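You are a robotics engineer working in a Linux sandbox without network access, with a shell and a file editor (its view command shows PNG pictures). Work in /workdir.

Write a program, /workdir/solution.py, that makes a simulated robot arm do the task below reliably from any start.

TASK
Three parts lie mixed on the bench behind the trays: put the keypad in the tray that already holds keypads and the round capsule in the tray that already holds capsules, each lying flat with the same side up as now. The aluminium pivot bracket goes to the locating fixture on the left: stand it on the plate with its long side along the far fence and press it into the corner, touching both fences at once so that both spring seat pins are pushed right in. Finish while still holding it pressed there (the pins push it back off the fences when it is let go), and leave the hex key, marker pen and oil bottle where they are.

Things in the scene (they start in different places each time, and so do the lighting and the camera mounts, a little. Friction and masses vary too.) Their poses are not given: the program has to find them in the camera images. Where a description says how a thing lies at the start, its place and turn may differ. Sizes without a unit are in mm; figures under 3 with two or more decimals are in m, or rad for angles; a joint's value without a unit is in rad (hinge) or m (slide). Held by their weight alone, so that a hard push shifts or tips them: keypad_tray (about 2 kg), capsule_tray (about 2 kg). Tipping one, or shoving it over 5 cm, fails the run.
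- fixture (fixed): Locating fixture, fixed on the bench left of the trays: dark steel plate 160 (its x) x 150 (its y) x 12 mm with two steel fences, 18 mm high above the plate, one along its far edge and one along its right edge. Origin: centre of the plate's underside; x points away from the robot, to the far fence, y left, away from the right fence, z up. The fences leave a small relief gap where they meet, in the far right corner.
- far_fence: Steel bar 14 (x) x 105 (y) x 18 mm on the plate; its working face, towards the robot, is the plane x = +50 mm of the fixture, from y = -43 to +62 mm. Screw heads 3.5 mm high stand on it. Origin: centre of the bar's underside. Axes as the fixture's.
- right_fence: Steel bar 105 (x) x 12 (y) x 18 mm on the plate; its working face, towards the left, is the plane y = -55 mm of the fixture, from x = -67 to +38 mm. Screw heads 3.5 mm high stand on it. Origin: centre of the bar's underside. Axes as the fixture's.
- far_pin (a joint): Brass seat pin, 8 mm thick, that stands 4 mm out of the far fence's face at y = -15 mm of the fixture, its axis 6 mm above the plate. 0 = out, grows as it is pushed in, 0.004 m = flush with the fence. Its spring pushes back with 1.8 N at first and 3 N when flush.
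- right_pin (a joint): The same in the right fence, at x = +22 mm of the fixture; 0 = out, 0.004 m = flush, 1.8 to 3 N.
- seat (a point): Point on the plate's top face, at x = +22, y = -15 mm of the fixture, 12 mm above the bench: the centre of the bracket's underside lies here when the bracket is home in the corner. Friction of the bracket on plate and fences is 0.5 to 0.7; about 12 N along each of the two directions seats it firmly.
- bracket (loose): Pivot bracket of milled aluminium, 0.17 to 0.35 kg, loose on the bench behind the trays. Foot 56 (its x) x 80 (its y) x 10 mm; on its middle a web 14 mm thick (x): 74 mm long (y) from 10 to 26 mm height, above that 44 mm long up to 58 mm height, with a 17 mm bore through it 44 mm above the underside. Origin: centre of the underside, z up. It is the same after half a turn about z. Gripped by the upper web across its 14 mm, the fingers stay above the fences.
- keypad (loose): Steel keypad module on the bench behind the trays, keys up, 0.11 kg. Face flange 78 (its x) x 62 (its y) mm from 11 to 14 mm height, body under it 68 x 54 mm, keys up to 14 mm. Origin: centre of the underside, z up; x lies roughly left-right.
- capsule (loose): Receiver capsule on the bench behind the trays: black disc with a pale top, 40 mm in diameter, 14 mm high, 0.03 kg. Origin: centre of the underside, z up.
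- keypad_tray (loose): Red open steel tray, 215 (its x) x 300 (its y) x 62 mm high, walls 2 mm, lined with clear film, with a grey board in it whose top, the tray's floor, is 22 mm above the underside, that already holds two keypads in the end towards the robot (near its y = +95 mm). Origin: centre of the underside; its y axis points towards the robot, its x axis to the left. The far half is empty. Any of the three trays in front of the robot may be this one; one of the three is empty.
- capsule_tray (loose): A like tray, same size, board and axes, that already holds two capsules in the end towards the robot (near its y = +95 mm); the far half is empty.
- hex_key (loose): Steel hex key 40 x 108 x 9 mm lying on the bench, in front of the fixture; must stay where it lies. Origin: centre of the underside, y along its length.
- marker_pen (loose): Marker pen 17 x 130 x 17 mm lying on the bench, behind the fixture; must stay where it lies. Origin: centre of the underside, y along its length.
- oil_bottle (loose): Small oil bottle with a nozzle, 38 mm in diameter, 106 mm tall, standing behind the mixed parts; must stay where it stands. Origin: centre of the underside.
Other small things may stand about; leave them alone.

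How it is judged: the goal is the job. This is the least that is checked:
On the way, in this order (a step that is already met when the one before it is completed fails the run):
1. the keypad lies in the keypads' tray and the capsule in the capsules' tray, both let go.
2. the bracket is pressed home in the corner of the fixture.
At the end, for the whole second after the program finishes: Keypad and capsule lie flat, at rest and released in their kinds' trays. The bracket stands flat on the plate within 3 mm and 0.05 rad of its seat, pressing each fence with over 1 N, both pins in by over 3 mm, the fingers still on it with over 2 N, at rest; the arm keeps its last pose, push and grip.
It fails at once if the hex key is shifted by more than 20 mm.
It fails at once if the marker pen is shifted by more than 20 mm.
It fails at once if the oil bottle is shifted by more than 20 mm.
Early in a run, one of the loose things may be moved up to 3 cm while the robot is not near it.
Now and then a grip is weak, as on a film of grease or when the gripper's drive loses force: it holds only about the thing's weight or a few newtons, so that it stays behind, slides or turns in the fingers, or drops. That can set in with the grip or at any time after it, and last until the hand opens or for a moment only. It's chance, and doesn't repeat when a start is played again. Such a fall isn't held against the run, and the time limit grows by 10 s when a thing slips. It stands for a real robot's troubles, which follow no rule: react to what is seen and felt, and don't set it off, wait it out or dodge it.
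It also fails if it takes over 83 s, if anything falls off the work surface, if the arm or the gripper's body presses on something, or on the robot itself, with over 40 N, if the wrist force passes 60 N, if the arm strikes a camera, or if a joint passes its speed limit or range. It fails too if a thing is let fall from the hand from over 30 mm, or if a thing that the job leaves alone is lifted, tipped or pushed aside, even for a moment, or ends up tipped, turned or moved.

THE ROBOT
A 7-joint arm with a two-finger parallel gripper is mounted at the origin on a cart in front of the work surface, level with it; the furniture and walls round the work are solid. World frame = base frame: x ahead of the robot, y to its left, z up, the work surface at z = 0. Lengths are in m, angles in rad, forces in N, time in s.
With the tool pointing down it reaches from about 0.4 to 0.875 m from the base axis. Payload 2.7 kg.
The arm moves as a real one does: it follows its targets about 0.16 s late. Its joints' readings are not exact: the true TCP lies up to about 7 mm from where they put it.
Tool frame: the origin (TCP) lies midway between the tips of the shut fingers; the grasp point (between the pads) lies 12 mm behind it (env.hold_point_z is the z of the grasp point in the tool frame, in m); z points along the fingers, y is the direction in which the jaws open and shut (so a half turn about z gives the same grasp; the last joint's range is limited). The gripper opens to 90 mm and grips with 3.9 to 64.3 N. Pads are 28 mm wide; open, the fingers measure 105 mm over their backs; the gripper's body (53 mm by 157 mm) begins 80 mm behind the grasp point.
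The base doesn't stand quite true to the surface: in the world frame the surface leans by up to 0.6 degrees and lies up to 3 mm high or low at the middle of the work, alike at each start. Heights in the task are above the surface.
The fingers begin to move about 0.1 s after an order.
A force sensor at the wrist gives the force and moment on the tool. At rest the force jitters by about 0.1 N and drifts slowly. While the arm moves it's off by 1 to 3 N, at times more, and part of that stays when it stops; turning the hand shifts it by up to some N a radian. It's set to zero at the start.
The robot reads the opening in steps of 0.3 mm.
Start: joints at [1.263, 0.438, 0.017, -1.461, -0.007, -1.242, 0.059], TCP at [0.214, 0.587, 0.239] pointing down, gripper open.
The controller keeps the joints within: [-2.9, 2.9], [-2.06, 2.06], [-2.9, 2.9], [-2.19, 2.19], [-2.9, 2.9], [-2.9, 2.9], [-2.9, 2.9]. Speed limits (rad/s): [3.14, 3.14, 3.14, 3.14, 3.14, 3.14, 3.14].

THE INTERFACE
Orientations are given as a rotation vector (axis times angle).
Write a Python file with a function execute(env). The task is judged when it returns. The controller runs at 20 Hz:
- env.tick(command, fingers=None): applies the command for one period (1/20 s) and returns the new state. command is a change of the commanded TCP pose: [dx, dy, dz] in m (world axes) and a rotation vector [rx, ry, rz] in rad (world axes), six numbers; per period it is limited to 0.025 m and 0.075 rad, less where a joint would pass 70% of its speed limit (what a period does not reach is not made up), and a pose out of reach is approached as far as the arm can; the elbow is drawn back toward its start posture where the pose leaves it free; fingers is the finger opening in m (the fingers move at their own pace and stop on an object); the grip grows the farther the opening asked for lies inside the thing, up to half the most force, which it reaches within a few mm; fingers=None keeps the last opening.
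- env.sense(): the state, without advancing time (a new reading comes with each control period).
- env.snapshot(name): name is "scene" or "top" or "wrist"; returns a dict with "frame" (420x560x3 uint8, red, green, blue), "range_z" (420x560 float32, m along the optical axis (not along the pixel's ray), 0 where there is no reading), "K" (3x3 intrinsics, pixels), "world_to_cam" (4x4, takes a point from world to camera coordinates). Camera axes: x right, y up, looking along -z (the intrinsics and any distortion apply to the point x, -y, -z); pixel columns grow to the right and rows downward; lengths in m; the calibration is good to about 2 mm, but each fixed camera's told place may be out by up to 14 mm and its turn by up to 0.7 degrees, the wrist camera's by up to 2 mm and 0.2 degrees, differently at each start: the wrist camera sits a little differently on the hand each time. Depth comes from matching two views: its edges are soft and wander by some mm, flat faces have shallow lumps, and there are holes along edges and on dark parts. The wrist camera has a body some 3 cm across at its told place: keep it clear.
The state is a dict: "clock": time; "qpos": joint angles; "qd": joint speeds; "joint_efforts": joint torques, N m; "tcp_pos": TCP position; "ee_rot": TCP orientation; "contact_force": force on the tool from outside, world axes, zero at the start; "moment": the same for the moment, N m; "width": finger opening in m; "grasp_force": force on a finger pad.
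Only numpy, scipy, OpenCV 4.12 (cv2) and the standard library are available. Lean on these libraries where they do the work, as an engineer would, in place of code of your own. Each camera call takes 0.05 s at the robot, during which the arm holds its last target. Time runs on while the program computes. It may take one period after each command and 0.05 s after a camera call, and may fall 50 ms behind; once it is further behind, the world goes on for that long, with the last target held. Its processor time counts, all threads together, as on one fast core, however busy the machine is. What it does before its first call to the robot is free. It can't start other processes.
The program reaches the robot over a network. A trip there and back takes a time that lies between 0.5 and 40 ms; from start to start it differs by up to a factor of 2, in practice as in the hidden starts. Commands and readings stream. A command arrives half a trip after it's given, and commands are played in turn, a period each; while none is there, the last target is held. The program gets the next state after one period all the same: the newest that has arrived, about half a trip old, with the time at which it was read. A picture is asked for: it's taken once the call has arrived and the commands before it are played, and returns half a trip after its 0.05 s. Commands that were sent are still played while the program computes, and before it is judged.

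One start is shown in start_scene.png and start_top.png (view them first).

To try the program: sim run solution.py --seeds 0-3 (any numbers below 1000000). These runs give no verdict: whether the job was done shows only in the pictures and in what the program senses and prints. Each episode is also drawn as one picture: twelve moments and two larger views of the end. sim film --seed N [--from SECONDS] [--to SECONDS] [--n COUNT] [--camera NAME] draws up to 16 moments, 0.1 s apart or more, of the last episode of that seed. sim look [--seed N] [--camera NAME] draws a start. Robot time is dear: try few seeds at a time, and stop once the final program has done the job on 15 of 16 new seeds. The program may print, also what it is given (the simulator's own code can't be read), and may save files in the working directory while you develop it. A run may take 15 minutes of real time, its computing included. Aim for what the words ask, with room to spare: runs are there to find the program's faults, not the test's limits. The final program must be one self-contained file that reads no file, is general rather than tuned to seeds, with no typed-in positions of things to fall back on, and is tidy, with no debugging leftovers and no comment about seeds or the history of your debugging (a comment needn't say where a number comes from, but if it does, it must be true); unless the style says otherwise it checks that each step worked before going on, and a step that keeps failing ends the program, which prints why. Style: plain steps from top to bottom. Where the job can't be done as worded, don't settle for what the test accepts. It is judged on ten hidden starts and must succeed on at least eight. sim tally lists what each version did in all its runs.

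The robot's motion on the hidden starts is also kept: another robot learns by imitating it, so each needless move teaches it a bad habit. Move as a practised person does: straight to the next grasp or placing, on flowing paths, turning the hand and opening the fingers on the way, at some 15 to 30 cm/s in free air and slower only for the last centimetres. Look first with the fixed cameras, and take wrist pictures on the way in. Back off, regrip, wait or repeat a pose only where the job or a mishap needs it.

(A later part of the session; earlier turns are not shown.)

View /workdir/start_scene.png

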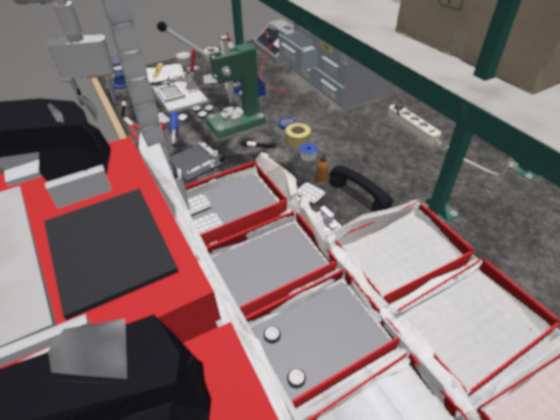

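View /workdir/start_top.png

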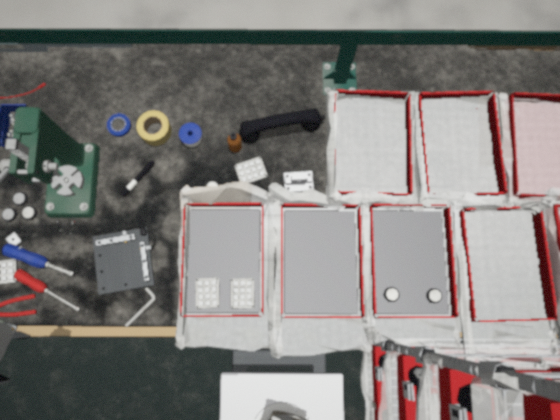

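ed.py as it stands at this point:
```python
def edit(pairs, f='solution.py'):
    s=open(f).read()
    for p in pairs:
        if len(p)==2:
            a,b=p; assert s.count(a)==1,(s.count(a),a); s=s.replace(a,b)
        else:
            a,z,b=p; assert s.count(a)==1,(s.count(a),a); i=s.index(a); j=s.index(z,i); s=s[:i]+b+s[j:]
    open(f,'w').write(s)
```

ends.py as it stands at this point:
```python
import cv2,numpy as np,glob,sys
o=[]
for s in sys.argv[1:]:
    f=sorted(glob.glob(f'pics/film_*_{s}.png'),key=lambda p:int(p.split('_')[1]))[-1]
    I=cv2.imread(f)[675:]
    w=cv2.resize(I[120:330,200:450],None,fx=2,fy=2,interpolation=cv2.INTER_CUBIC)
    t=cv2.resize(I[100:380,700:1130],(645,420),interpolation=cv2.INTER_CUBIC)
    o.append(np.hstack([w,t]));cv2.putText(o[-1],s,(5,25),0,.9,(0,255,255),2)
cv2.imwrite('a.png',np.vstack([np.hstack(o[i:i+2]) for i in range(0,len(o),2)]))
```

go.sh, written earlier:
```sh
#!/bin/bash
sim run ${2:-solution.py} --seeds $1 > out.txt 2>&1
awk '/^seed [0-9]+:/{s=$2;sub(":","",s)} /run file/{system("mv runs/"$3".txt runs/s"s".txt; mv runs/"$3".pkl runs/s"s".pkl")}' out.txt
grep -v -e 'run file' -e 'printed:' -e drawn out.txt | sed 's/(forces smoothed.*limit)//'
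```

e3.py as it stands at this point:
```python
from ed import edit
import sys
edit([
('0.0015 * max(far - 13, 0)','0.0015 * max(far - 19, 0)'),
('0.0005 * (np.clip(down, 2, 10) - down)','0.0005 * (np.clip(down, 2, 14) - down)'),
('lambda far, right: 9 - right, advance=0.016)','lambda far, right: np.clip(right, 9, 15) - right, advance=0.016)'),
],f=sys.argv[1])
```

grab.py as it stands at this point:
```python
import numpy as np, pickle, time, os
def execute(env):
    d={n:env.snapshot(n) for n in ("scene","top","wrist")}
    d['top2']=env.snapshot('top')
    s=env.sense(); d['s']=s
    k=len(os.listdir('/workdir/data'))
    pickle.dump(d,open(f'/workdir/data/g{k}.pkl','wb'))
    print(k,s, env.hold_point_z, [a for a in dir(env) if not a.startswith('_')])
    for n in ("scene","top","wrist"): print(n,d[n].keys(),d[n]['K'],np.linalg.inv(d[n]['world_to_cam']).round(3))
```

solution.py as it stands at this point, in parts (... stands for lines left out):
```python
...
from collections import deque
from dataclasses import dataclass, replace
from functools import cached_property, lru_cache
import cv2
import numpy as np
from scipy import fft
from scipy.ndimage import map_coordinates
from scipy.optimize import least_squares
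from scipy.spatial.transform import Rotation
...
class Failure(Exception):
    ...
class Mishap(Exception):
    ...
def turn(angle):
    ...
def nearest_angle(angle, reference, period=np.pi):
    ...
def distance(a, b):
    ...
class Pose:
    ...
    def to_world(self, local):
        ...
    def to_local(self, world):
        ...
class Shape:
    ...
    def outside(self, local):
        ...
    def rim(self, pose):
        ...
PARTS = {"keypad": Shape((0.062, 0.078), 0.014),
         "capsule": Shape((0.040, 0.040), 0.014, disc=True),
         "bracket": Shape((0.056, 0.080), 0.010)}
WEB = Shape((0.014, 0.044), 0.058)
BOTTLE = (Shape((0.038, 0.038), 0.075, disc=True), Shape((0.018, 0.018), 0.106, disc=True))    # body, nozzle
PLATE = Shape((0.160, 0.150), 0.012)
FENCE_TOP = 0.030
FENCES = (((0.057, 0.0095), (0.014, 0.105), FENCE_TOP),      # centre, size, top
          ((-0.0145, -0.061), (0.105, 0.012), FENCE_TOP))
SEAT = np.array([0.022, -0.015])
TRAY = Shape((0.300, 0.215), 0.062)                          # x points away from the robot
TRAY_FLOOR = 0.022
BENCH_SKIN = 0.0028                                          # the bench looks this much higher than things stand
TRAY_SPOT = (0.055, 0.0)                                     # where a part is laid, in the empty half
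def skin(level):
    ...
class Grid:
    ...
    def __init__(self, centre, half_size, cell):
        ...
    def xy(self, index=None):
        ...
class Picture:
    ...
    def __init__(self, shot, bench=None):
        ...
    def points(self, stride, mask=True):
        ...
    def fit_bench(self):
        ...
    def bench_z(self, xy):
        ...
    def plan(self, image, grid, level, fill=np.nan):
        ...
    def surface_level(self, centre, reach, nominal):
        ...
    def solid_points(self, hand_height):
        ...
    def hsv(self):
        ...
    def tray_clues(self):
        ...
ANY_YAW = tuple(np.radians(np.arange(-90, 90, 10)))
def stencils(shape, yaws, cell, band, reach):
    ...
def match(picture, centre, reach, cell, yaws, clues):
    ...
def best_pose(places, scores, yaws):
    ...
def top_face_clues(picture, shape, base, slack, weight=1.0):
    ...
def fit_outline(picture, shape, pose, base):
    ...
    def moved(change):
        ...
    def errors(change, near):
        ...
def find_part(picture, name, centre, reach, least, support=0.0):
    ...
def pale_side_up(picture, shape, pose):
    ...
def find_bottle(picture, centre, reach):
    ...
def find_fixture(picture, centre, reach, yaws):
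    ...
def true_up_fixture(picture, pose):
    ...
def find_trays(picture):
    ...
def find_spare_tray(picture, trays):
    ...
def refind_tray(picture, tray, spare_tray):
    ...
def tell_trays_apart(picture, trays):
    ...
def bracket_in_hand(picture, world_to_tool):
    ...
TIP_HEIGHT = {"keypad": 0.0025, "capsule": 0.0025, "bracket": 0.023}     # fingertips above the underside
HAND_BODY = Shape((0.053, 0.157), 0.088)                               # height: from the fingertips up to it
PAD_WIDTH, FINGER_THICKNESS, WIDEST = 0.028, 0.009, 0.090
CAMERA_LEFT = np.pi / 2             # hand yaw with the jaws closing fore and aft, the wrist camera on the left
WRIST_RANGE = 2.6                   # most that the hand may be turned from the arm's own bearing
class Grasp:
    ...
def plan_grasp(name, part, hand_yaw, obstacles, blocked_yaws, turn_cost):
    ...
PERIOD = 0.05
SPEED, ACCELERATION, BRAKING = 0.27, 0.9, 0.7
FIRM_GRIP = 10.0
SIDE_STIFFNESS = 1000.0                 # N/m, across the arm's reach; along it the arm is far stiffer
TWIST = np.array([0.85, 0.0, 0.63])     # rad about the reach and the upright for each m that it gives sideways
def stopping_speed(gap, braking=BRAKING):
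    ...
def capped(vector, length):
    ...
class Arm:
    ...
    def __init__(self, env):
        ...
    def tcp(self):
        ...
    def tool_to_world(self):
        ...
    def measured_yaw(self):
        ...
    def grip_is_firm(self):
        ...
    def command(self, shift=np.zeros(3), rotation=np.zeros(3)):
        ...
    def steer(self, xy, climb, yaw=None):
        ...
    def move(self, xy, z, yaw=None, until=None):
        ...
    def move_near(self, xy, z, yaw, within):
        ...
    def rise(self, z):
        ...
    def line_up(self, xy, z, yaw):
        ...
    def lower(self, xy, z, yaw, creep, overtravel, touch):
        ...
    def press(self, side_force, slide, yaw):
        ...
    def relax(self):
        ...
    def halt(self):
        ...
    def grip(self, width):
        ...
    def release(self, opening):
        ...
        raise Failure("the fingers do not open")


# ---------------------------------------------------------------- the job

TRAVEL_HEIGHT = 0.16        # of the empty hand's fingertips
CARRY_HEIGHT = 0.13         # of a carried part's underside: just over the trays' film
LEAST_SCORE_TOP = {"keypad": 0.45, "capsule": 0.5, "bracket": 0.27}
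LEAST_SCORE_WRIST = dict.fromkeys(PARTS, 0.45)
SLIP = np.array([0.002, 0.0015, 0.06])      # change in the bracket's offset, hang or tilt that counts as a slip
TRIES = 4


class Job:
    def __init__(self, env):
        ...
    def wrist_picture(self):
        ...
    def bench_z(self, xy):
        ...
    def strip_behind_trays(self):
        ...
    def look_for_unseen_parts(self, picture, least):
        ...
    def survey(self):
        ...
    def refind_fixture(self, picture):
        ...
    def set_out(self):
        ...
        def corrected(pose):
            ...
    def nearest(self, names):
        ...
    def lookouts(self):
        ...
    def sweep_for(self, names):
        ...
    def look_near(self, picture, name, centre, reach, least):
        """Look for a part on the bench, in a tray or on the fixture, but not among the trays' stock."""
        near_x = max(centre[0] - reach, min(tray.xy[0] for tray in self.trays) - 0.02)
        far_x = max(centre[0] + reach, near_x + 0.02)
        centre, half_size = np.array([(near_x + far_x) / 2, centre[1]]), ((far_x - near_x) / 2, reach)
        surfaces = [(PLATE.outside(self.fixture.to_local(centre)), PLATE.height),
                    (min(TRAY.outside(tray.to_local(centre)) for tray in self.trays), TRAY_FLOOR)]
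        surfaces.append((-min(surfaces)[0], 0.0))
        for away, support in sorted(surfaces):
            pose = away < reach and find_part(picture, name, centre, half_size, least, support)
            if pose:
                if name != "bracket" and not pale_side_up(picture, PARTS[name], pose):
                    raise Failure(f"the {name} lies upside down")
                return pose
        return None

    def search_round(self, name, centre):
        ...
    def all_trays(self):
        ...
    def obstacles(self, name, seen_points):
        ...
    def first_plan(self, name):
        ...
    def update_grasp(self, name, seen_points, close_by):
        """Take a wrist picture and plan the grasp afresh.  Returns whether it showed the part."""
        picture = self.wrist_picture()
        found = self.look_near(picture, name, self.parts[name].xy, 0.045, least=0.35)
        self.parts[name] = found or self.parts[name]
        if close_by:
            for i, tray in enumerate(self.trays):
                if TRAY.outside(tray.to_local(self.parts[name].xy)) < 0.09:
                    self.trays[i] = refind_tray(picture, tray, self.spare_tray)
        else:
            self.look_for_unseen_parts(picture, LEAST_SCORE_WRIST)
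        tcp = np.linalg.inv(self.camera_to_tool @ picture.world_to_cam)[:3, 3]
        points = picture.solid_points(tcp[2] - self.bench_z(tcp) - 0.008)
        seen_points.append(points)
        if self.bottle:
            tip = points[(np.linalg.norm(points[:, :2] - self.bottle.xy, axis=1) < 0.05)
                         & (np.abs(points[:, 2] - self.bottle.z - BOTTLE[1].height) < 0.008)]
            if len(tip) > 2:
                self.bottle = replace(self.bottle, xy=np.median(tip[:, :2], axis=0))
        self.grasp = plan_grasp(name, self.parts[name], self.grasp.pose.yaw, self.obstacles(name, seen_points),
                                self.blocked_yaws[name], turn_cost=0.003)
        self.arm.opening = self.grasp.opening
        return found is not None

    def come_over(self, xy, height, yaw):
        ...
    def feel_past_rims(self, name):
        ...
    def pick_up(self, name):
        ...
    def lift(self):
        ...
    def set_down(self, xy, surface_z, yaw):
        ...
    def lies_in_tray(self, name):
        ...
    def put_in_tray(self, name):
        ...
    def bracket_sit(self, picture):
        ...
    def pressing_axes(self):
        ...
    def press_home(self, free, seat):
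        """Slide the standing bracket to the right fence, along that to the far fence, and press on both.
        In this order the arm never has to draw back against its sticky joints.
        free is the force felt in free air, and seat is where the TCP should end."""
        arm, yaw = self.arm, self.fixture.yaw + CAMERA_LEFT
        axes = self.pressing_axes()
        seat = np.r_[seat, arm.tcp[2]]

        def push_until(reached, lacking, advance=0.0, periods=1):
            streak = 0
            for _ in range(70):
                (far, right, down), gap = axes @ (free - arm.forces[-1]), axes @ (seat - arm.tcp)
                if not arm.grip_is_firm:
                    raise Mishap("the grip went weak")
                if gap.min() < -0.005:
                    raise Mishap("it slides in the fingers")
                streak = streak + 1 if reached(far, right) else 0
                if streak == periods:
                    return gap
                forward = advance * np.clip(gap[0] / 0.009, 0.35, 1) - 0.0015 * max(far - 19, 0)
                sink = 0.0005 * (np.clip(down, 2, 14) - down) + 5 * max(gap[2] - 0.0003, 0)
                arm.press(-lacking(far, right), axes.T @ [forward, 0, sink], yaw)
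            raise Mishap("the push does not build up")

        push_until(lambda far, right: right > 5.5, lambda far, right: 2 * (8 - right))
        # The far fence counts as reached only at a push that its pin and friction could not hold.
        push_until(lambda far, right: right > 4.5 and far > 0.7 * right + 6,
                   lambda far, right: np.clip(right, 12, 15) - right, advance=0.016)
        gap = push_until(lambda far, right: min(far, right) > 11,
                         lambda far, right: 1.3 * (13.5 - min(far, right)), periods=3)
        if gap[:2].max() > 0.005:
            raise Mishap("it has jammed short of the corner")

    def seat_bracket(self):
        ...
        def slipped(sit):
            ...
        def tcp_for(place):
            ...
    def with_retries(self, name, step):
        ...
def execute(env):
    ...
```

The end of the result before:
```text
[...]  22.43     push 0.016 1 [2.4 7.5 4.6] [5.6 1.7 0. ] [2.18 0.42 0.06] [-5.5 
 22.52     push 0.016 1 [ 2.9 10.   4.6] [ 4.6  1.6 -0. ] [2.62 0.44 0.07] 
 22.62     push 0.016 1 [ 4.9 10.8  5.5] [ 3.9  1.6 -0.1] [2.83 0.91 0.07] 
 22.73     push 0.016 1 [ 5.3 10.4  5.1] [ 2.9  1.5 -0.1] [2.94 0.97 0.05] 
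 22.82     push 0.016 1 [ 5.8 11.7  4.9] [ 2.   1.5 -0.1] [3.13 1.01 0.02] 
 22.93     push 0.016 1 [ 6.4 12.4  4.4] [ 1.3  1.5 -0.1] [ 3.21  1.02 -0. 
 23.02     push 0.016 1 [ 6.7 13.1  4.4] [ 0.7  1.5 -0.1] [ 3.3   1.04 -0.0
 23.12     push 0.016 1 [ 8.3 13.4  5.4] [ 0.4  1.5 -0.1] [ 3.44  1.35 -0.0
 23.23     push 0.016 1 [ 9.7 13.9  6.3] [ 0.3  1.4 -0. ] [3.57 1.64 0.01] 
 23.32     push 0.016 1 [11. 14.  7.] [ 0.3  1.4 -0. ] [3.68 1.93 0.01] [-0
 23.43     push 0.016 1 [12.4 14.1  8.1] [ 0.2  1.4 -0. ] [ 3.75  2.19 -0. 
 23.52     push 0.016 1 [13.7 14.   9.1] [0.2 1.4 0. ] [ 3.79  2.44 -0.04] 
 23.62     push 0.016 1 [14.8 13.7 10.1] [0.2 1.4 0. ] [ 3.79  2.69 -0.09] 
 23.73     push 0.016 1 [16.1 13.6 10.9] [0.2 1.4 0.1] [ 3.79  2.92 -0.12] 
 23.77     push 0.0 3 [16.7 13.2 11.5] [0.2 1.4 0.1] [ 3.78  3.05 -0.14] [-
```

```bash
cd /workdir && python3 e3.py solution.py && cat > e4.py <<'E'
from ed import edit
for f in ('dev.py','solution.py'):
  edit([('np.clip(right, 9, 15)','np.clip(right, 12, 15)'),('min(far, right) > 11.5','min(far, right) > 11')],f=f)
E
python3 e4.py && sed -n '/def press_home/,/jammed/p' solution.py && sim run solution.py --seeds 300-303 | tee f2.txt | sed 's/(forces smoothed.*limit)//' | grep -v -e drawn -e printed; sim tally | tail -1; python3 ends.py 300 301 302 303
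```

View /workdir/a.png

```text
    def press_home(self, free, seat):
        """Slide the standing bracket to the right fence, along that to the far fence, and press on both.
        In this order the arm never has to draw back against its sticky joints.
        free is the force felt in free air, and seat is where the TCP should end."""
        arm, yaw = self.arm, self.fixture.yaw + CAMERA_LEFT
        axes = self.pressing_axes()
        seat = np.r_[seat, arm.tcp[2]]

        def push_until(reached, lacking, advance=0.0, periods=1):
            streak = 0
            for _ in range(70):
                (far, right, down), gap = axes @ (free - arm.forces[-1]), axes @ (seat - arm.tcp)
                if not arm.grip_is_firm:
                    raise Mishap("the grip went weak")
                if gap.min() < -0.005:
                    raise Mishap("it slides in the fingers")
                streak = streak + 1 if reached(far, right) else 0
                if streak == periods:
                    return gap
                forward = advance * np.clip(gap[0] / 0.009, 0.35, 1) - 0.0015 * max(far - 19, 0)
                sink = 0.0005 * (np.clip(down, 2, 14) - down) + 5 * max(gap[2] - 0.0003, 0)
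                arm.press(-lacking(far, right), axes.T @ [forward, 0, sink], yaw)
            raise Mishap("the push does not build up")

        push_until(lambda far, right: right > 5.5, lambda far, right: 2 * (8 - right))
        # The far fence counts as reached only at a push that its pin and friction could not hold.
        push_until(lambda far, right: right > 4.5 and far > 0.7 * right + 6,
                   lambda far, right: np.clip(right, 12, 15) - right, advance=0.016)
        gap = push_until(lambda far, right: min(far, right) > 11,
                         lambda far, right: 1.3 * (13.5 - min(far, right)), periods=3)
        if gap[:2].max() > 0.005:
            raise Mishap("it has jammed short of the corner")
seed 300: ran (30.64 s, 0.12 s of it while the program computed)
  peaks : {'wrist_N': 25.97, 'joint_speed': 0.25}
    keypad: lies flat in its tray
    capsule: lies flat in its tray
    bracket: it is not where it was seen; trying again
    bracket: held home with 18 N towards the far fence and 16 N towards the right one
seed 301: ran (25.61 s, 0.18 s of it while the program computed)
  peaks : {'wrist_N': 26.11, 'joint_speed': 0.27}
    capsule: lies flat in its tray
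    keypad: lies flat in its tray
    bracket: held home with 17 N towards the far fence and 14 N towards the right one
seed 302: ran (28.75 s, 0.15 s of it while the program computed)
  peaks : {'wrist_N': 23.81, 'joint_speed': 0.25}
    keypad: lies flat in its tray
    capsule: lies flat in its tray
    bracket: it has shifted in the fingers; trying again
    bracket: held home with 18 N towards the far fence and 14 N towards the right one
seed 303: ran (27.12 s, 0.19 s of it while the program computed)
  peaks : {'wrist_N': 24.03, 'joint_speed': 0.27}
    keypad: lies flat in its tray
    capsule: lies flat in its tray
    bracket: held home with 17 N towards the far fence and 11 N towards the right one
4 run
version 21, solution.py as it stands: 4 runs, on seeds 300-303; peak wrist force 26 N, highest fall 0 mm, largest shift of a thing to be left alone 0 mm
```

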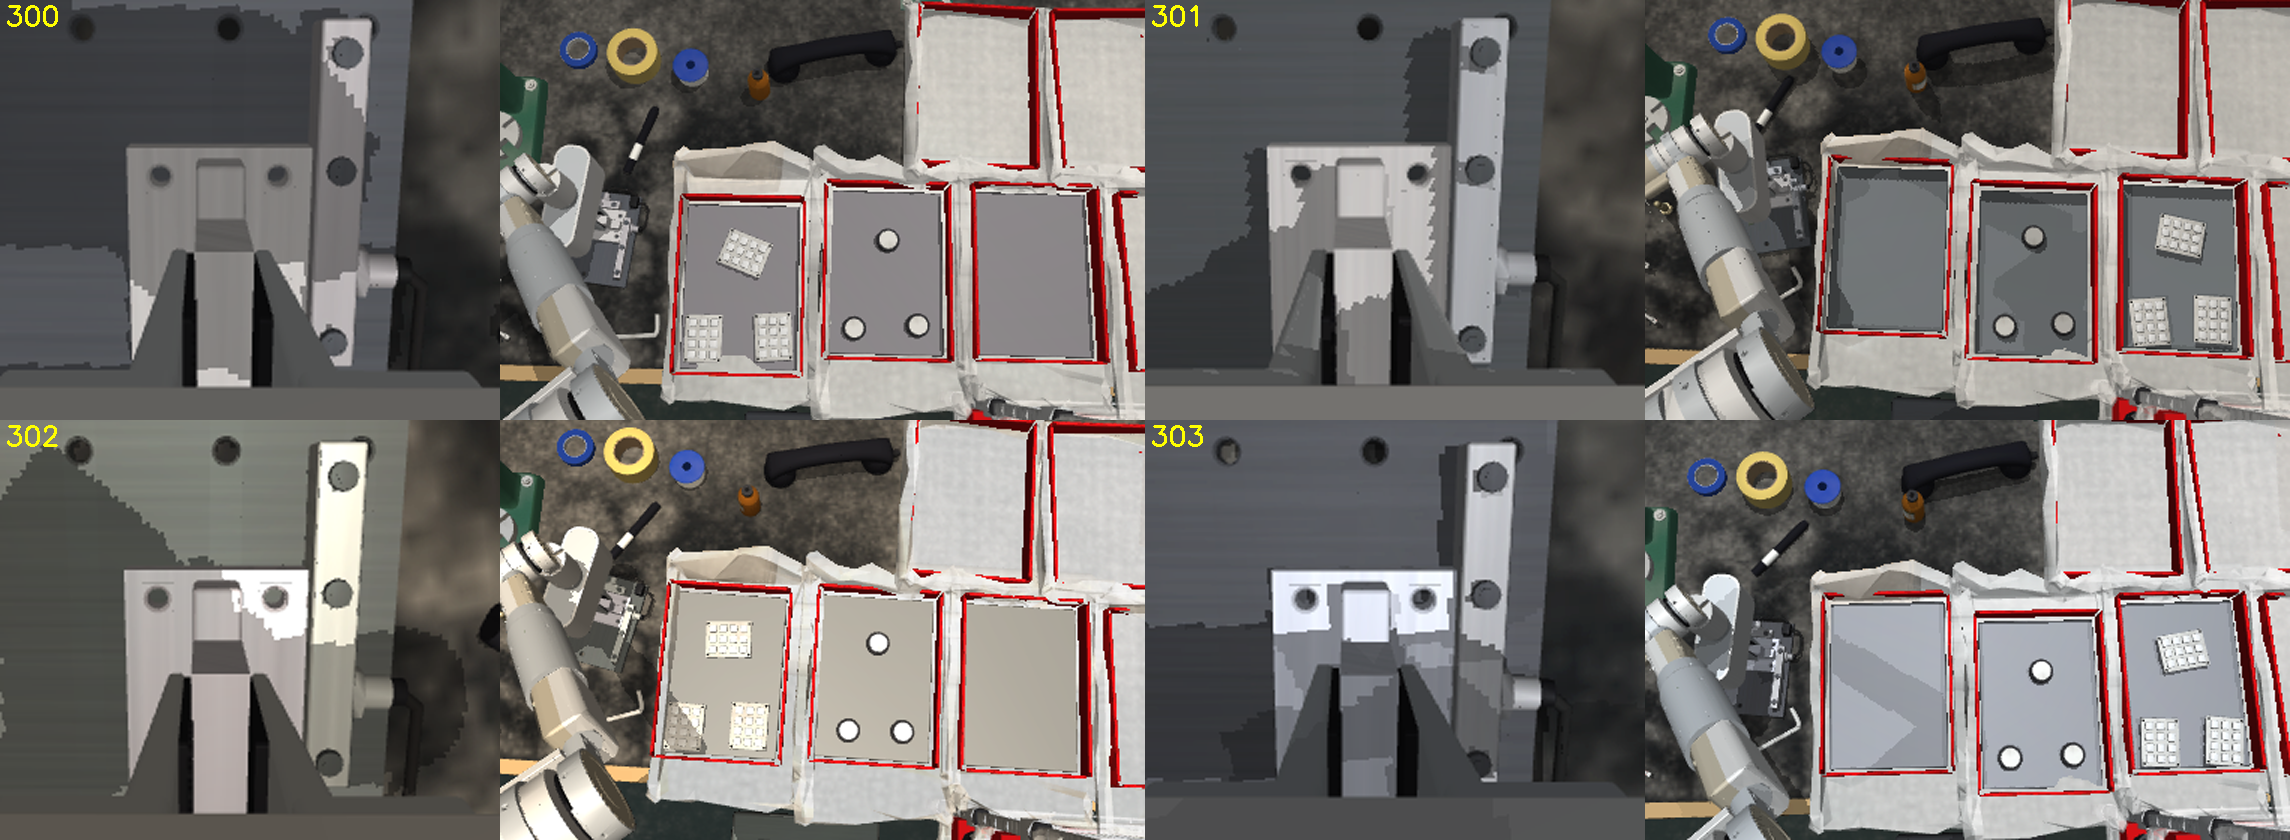

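```bash
cd /workdir && ./go.sh 300 dev.py; ./go.sh 302 dev.py; grep -v push runs/s300.txt | sed -n '1,9p;/pick bracket/,$p'; grep -E "sit|MISHAP|grip" runs/s302.txt; python3 tr.py s300
```

View /workdir/sh.png

```text
seed 300: ran (30.52 s)
  peaks : {'wrist_N': 25.74, 'joint_speed': 0.25}
    keypad: lies flat in its tray
    capsule: lies flat in its tray
    bracket: it is not where it was seen; trying again
    bracket: held home with 17 N towards the far fence and 16 N towards the right one
1 run
seed 302: ran (24.32 s)
  peaks : {'wrist_N': 23.35, 'joint_speed': 0.25}
    keypad: lies flat in its tray
    capsule: lies flat in its tray
    bracket: held home with 17 N towards the far fence and 14 N towards the right one
1 run
  0.00    spare tray 0.60 [ 0.764 -0.251] -0.035
  0.00    fixture score 0.80
  0.00    find bracket support 0.0 score 0.28 [0.597 0.252]
  0.00      -> [0.5934 0.2471] -0.273 0.0065
  0.00    find keypad support 0.0 score 0.54 [0.681 0.207]
  0.00      -> [0.6814 0.2066] -0.428 0.0073
  0.00    find capsule support 0.0 score 0.96 [ 0.693 -0.036]
  0.00      -> [ 0.694  -0.0372] -0.0 0.0059
  0.00 trays [array([0.402, 0.15 ]), array([ 0.438, -0.096]), array([ 0.438, -0.342])] {'keypad': 0, 'capsule': 1}
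 14.68 pick bracket
 14.68    grasp0 [0.6027 0.248 ] 1.3 0.014 0.034 room 0.0127
 15.98   picture [0.573 0.148 0.169]
 15.98    find bracket support 0.0 score 0.23 [0.597 0.257]
 15.98    find bracket support 0.022 score 0.07 [0.624 0.257]
 15.98    grasp [0.6027 0.248 ] 1.3 0.014 0.034 room 0.0127
 16.32   picture [0.594 0.213 0.167]
 16.32    find bracket support 0.0 score 0.24 [0.564 0.224]
 16.32    find bracket support 0.022 score -0.06 [0.609 0.203]
 16.32    tray score 0.45 [0.419 0.151] [8. 4.]
 16.32    grasp [0.6027 0.248 ] 1.3 0.014 0.026000000000000002 room 0.0115
 17.00   picture [0.669 0.255 0.152]
 17.00    find bracket support 0.0 score 0.33 [0.567 0.23 ]
 17.00    find bracket support 0.022 score 0.01 [0.618 0.227]
 17.00    tray score 0.22 [0.411 0.151] [-8.  0.]
 17.00    grasp [0.6027 0.248 ] 1.3 0.014 0.026000000000000002 room 0.0115
 17.00 MISHAP bracket it is not where it was seen
 17.43   picture [0.689 0.251 0.166]
 17.43    find bracket support 0.0 score 0.41 [0.567 0.225]
 17.43    find bracket support 0.022 score 0.07 [0.714 0.144]
 18.11   picture [0.72  0.258 0.176]
 18.11    find bracket support 0.0 score 0.26 [0.567 0.228]
 18.11    find bracket support 0.022 score 0.09 [0.756 0.147]
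 18.89   picture [0.695 0.194 0.168]
 18.89    find bracket support 0.0 score 0.27 [0.567 0.219]
 18.89    find bracket support 0.022 score 0.17 [0.609 0.189]
 19.62   picture [0.617 0.225 0.171]
 19.62    find bracket support 0.0 score 0.34 [0.564 0.222]
 19.62    find bracket support 0.022 score 0.10 [0.636 0.15 ]
 20.36   picture [0.652 0.323 0.174]
 20.36    find bracket support 0.0 score 0.10 [0.684 0.222]
 20.36    find bracket support 0.022 score 0.10 [0.588 0.252]
 21.39   picture [0.699 0.194 0.19 ]
 21.39    find bracket support 0.0 score 0.30 [0.675 0.095]
 21.82   picture [0.706 0.108 0.19 ]
 21.82    find bracket support 0.0 score 0.62 [0.672 0.089]
 21.82      -> [0.6705 0.0835] -0.115 0.0047
 21.82 pick bracket
 21.82    grasp0 [0.6705 0.0835] 1.46 0.014 0.034 room 0.0738
 22.41   picture [0.687 0.05  0.169]
 22.41    find bracket support 0.0 score 0.80 [0.67  0.083]
 22.41      -> [0.6704 0.0841] -0.105 0.0045
 22.41    grasp [0.6704 0.0841] 1.47 0.014 0.034 room 0.0632
 23.64    grip 0.014 32.1 [0.6709 0.0844 0.0302] [0.3 0.1 1.3]
 23.64   picture [0.671 0.084 0.03 ]
 23.64    sit [0.0006 0.0252 0.0195] 0.0257
 25.52   picture [0.55  0.318 0.163]
 25.52    fixture score 0.79
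 25.52      -> [0.4958 0.4158] -0.1125 -0.1112 0.0056 4806
 25.52    sit [0.0005 0.0252 0.023 ] 0.0257
 27.11    set down 0.4 [ 0.14124087 -0.25917964 -2.19525118] [-0.8 -1.   5.8]
 29.06   picture [0.514 0.399 0.044]
 29.06    sit [0.0006 0.0251 0.0213] 0.0257
  4.54    grip 0.0614 32.2 [0.6642 0.2385 0.0109] [-0.3  0.8 -0.7]
 11.69    grip 0.039 32.2 [ 0.6691 -0.0638  0.0096] [-0.4  0.4  1.7]
 17.72    grip 0.014 32.1 [0.6666 0.0778 0.0303] [ 0.5  1.5 -1.1]
 17.72    sit [-0.0024  0.0253  0.0077] 0.0255
 19.55    sit [-0.002   0.0255  0.0351] 0.0255
 22.88    sit [-0.0023  0.0252  0.0016] 0.0255
gaps [(1.65, 0.12), (2.42, 0.13), (2.86, 0.13), (5.84, 0.13), (7.53, 0.13), (9.16, 0.13), (9.54, 0.12), (12.37, 0.13), (14.1, 0.13), (15.98, 0.13), (16.32, 0.13), (17.0, 0.13), (17.43, 0.12), (18.11, 0.13), (18.89, 0.13), (19.62, 0.13), (20.36, 0.13), (21.39, 0.13), (21.82, 0.13), (22.41, 0.13), (23.64, 0.13), (25.52, 0.13), (29.06, 0.13)]
```

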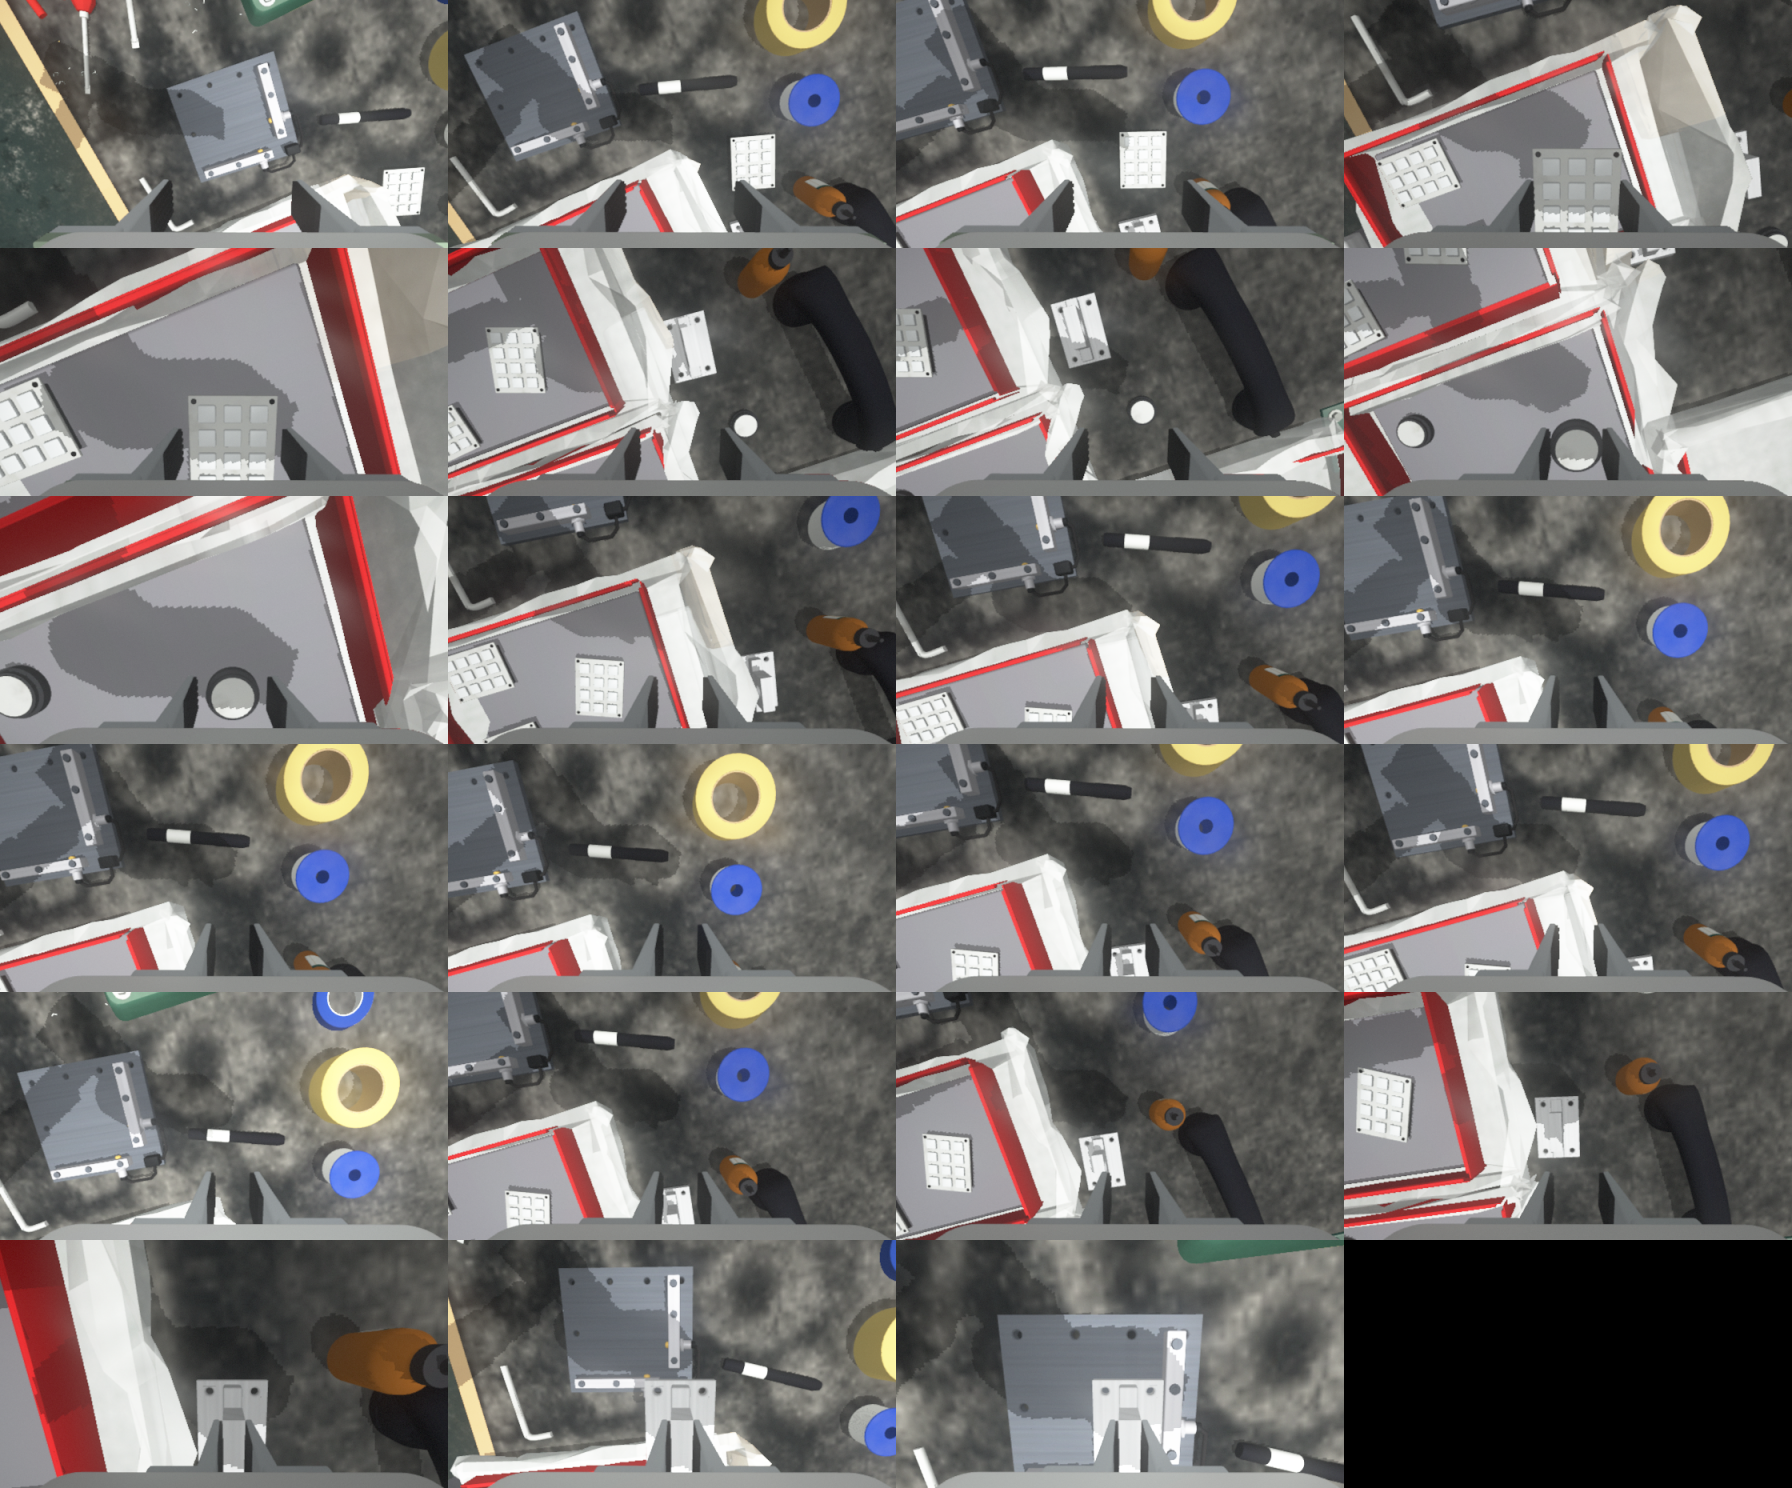

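```bash
cd /workdir && cat > t5.py <<'E'
from dev import *
import dev,pickle
R={n:[] for n in PARTS}
for k in range(32):
    D=pickle.load(open(f'data/g{k}.pkl','rb'))
    P=Picture(D['top']);T=find_trays(P)
    J=Job.__new__(Job);J.trays=T
    for n in PARTS:
        dev.LOG.clear();p=find_part(P,n,*J.strip_behind_trays(),0)
        R[n].append((float(dev.LOG[0].split('score')[1][:6]),k,tuple(float(v) for v in p.xy.round(2))))
for n in R: print(n,sorted(R[n])[:14])
import re,glob
print(sorted((float(m[1]),f[5:-4],m[2]) for f in glob.glob('runs/s*.txt') for m in [re.search(r'0.00    find bracket support 0.0 score (\S+) (.*)',open(f).read())] if m))
E
python3 t5.py
```

```text
keypad [(0.11, 16, (0.56, -0.04)), (0.13, 30, (0.61, 0.24)), (0.23, 4, (0.66, 0.24)), (0.3, 27, (0.65, 0.01)), (0.45, 25, (0.65, 0.19)), (0.46, 14, (0.66, 0.24)), (0.49, 11, (0.67, 0.07)), (0.49, 18, (0.67, 0.19)), (0.49, 26, (0.66, 0.07)), (0.51, 19, (0.66, 0.18)), (0.53, 23, (0.67, 0.07)), (0.54, 24, (0.66, 0.25)), (0.57, 10, (0.68, 0.08)), (0.59, 6, (0.67, 0.21))]
capsule [(0.17, 1, (0.63, 0.09)), (0.18, 23, (0.65, 0.25)), (0.25, 0, (0.66, 0.18)), (0.34, 4, (0.73, 0.31)), (0.37, 24, (0.63, -0.02)), (0.4, 12, (0.7, -0.05)), (0.49, 19, (0.68, -0.05)), (0.5, 15, (0.66, 0.25)), (0.52, 9, (0.66, 0.23)), (0.56, 20, (0.67, -0.06)), (0.6, 5, (0.67, 0.18)), (0.6, 8, (0.67, 0.08)), (0.6, 17, (0.67, 0.08)), (0.63, 28, (0.67, 0.1))]
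bracket [(0.24, 1, (0.58, -0.05)), (0.27, 12, (0.68, 0.19)), (0.29, 24, (0.66, 0.12)), (0.31, 16, (0.55, -0.08)), (0.31, 22, (0.66, 0.07)), (0.32, 13, (0.68, -0.04)), (0.34, 11, (0.71, -0.07)), (0.37, 30, (0.65, 0.05)), (0.39, 5, (0.68, -0.04)), (0.39, 10, (0.69, 0.24)), (0.4, 20, (0.69, 0.18)), (0.41, 2, (0.67, 0.02)), (0.42, 0, (0.69, 0.09)), (0.42, 14, (0.66, 0.05))]
[(0.24, 's102', '[0.657 0.018]'), (0.28, 's300', '[0.597 0.252]'), (0.29, 's24', '[0.66 0.12]'), (0.3, 's203', '[0.666 0.114]'), (0.31, 's22', '[0.654 0.069]'), (0.34, 's200', '[0.672 0.09 ]'), (0.36, 's302', '[0.678 0.072]'), (0.38, 's105', '[ 0.687 -0.051]'), (0.38, 's107', '[0.675 0.219]'), (0.39, 's5', '[ 0.681 -0.042]'), (0.39, 's9', '[0.684 0.237]'), (0.4, 's106', '[0.669 0.072]'), (0.44, 's100', '[0.675 0.162]'), (0.44, 's21', '[0.687 0.105]'), (0.44, 's8', '[ 0.708 -0.063]'), (0.5, 's103', '[0.675 0.12 ]'), (0.53, 's7', '[0.672 0.243]'), (0.57, 's10', '[ 0.66  -0.045]'), (0.6, 's101', '[ 0.687 -0.027]'), (0.6, 's104', '[0.669 0.114]'), (0.65, 's6', '[ 0.693 -0.051]'), (0.67, 's20', '[ 0.687 -0.075]'), (0.74, 's23', '[ 0.711 -0.045]')]
```

```bash
cd /workdir && cat > e5.py <<'E'
from ed import edit
for f in ('dev.py','solution.py'):
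  edit([('"bracket": 0.27}','"bracket": 0.36}'),
('''        else:
            self.look_for_unseen_parts(picture, LEAST_SCORE_WRIST)
''','''        self.look_for_unseen_parts(picture, LEAST_SCORE_WRIST)
'''),
('''            if pose:
                if name != "bracket" and not pale_side_up(picture, PARTS[name], pose):
                    raise Failure(f"the {name} lies upside down")
                return pose
''','''            if not pose:
                continue
            if support == 0.0 and any(TRAY.outside(tray.to_local(pose.xy)) < 0.012 for tray in self.trays):
                continue        # a fold of the film over a tray's wall
            if name != "bracket" and not pale_side_up(picture, PARTS[name], pose):
                raise Failure(f"the {name} lies upside down")
            return pose
'''),
],f=f)
E
python3 e5.py && ./go.sh 300 dev.py && grep -v push runs/s300.txt | grep -E "pick|bracket"; python3 tr.py s300
```

View /workdir/tr.png

```text
seed 300: ran (24.02 s, 0.05 s of it while the program computed)
  peaks : {'wrist_N': 26.55, 'joint_speed': 0.25}
    keypad: lies flat in its tray
    capsule: lies flat in its tray
    bracket: held home with 18 N towards the far fence and 15 N towards the right one
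1 run
  0.00    find bracket support 0.0 score 0.28 [0.597 0.252]
  1.70 pick keypad
  2.48    find bracket support 0.0 score 0.07 [0.687 0.115]
  2.91    find bracket support 0.0 score 0.14 [0.678 0.091]
  8.16 pick capsule
  9.21    find bracket support 0.0 score 0.74 [0.669 0.083]
 14.73 pick bracket
 15.58    find bracket support 0.0 score 0.60 [0.67  0.084]
 15.97    find bracket support 0.0 score 0.76 [0.67  0.082]
gaps [(1.7, 0.12), (2.48, 0.13), (2.91, 0.13), (5.89, 0.13), (7.58, 0.13), (9.21, 0.13), (9.59, 0.12), (12.42, 0.13), (14.15, 0.13), (15.58, 0.13), (15.97, 0.13), (17.2, 0.13), (19.08, 0.12), (22.56, 0.13)]
```

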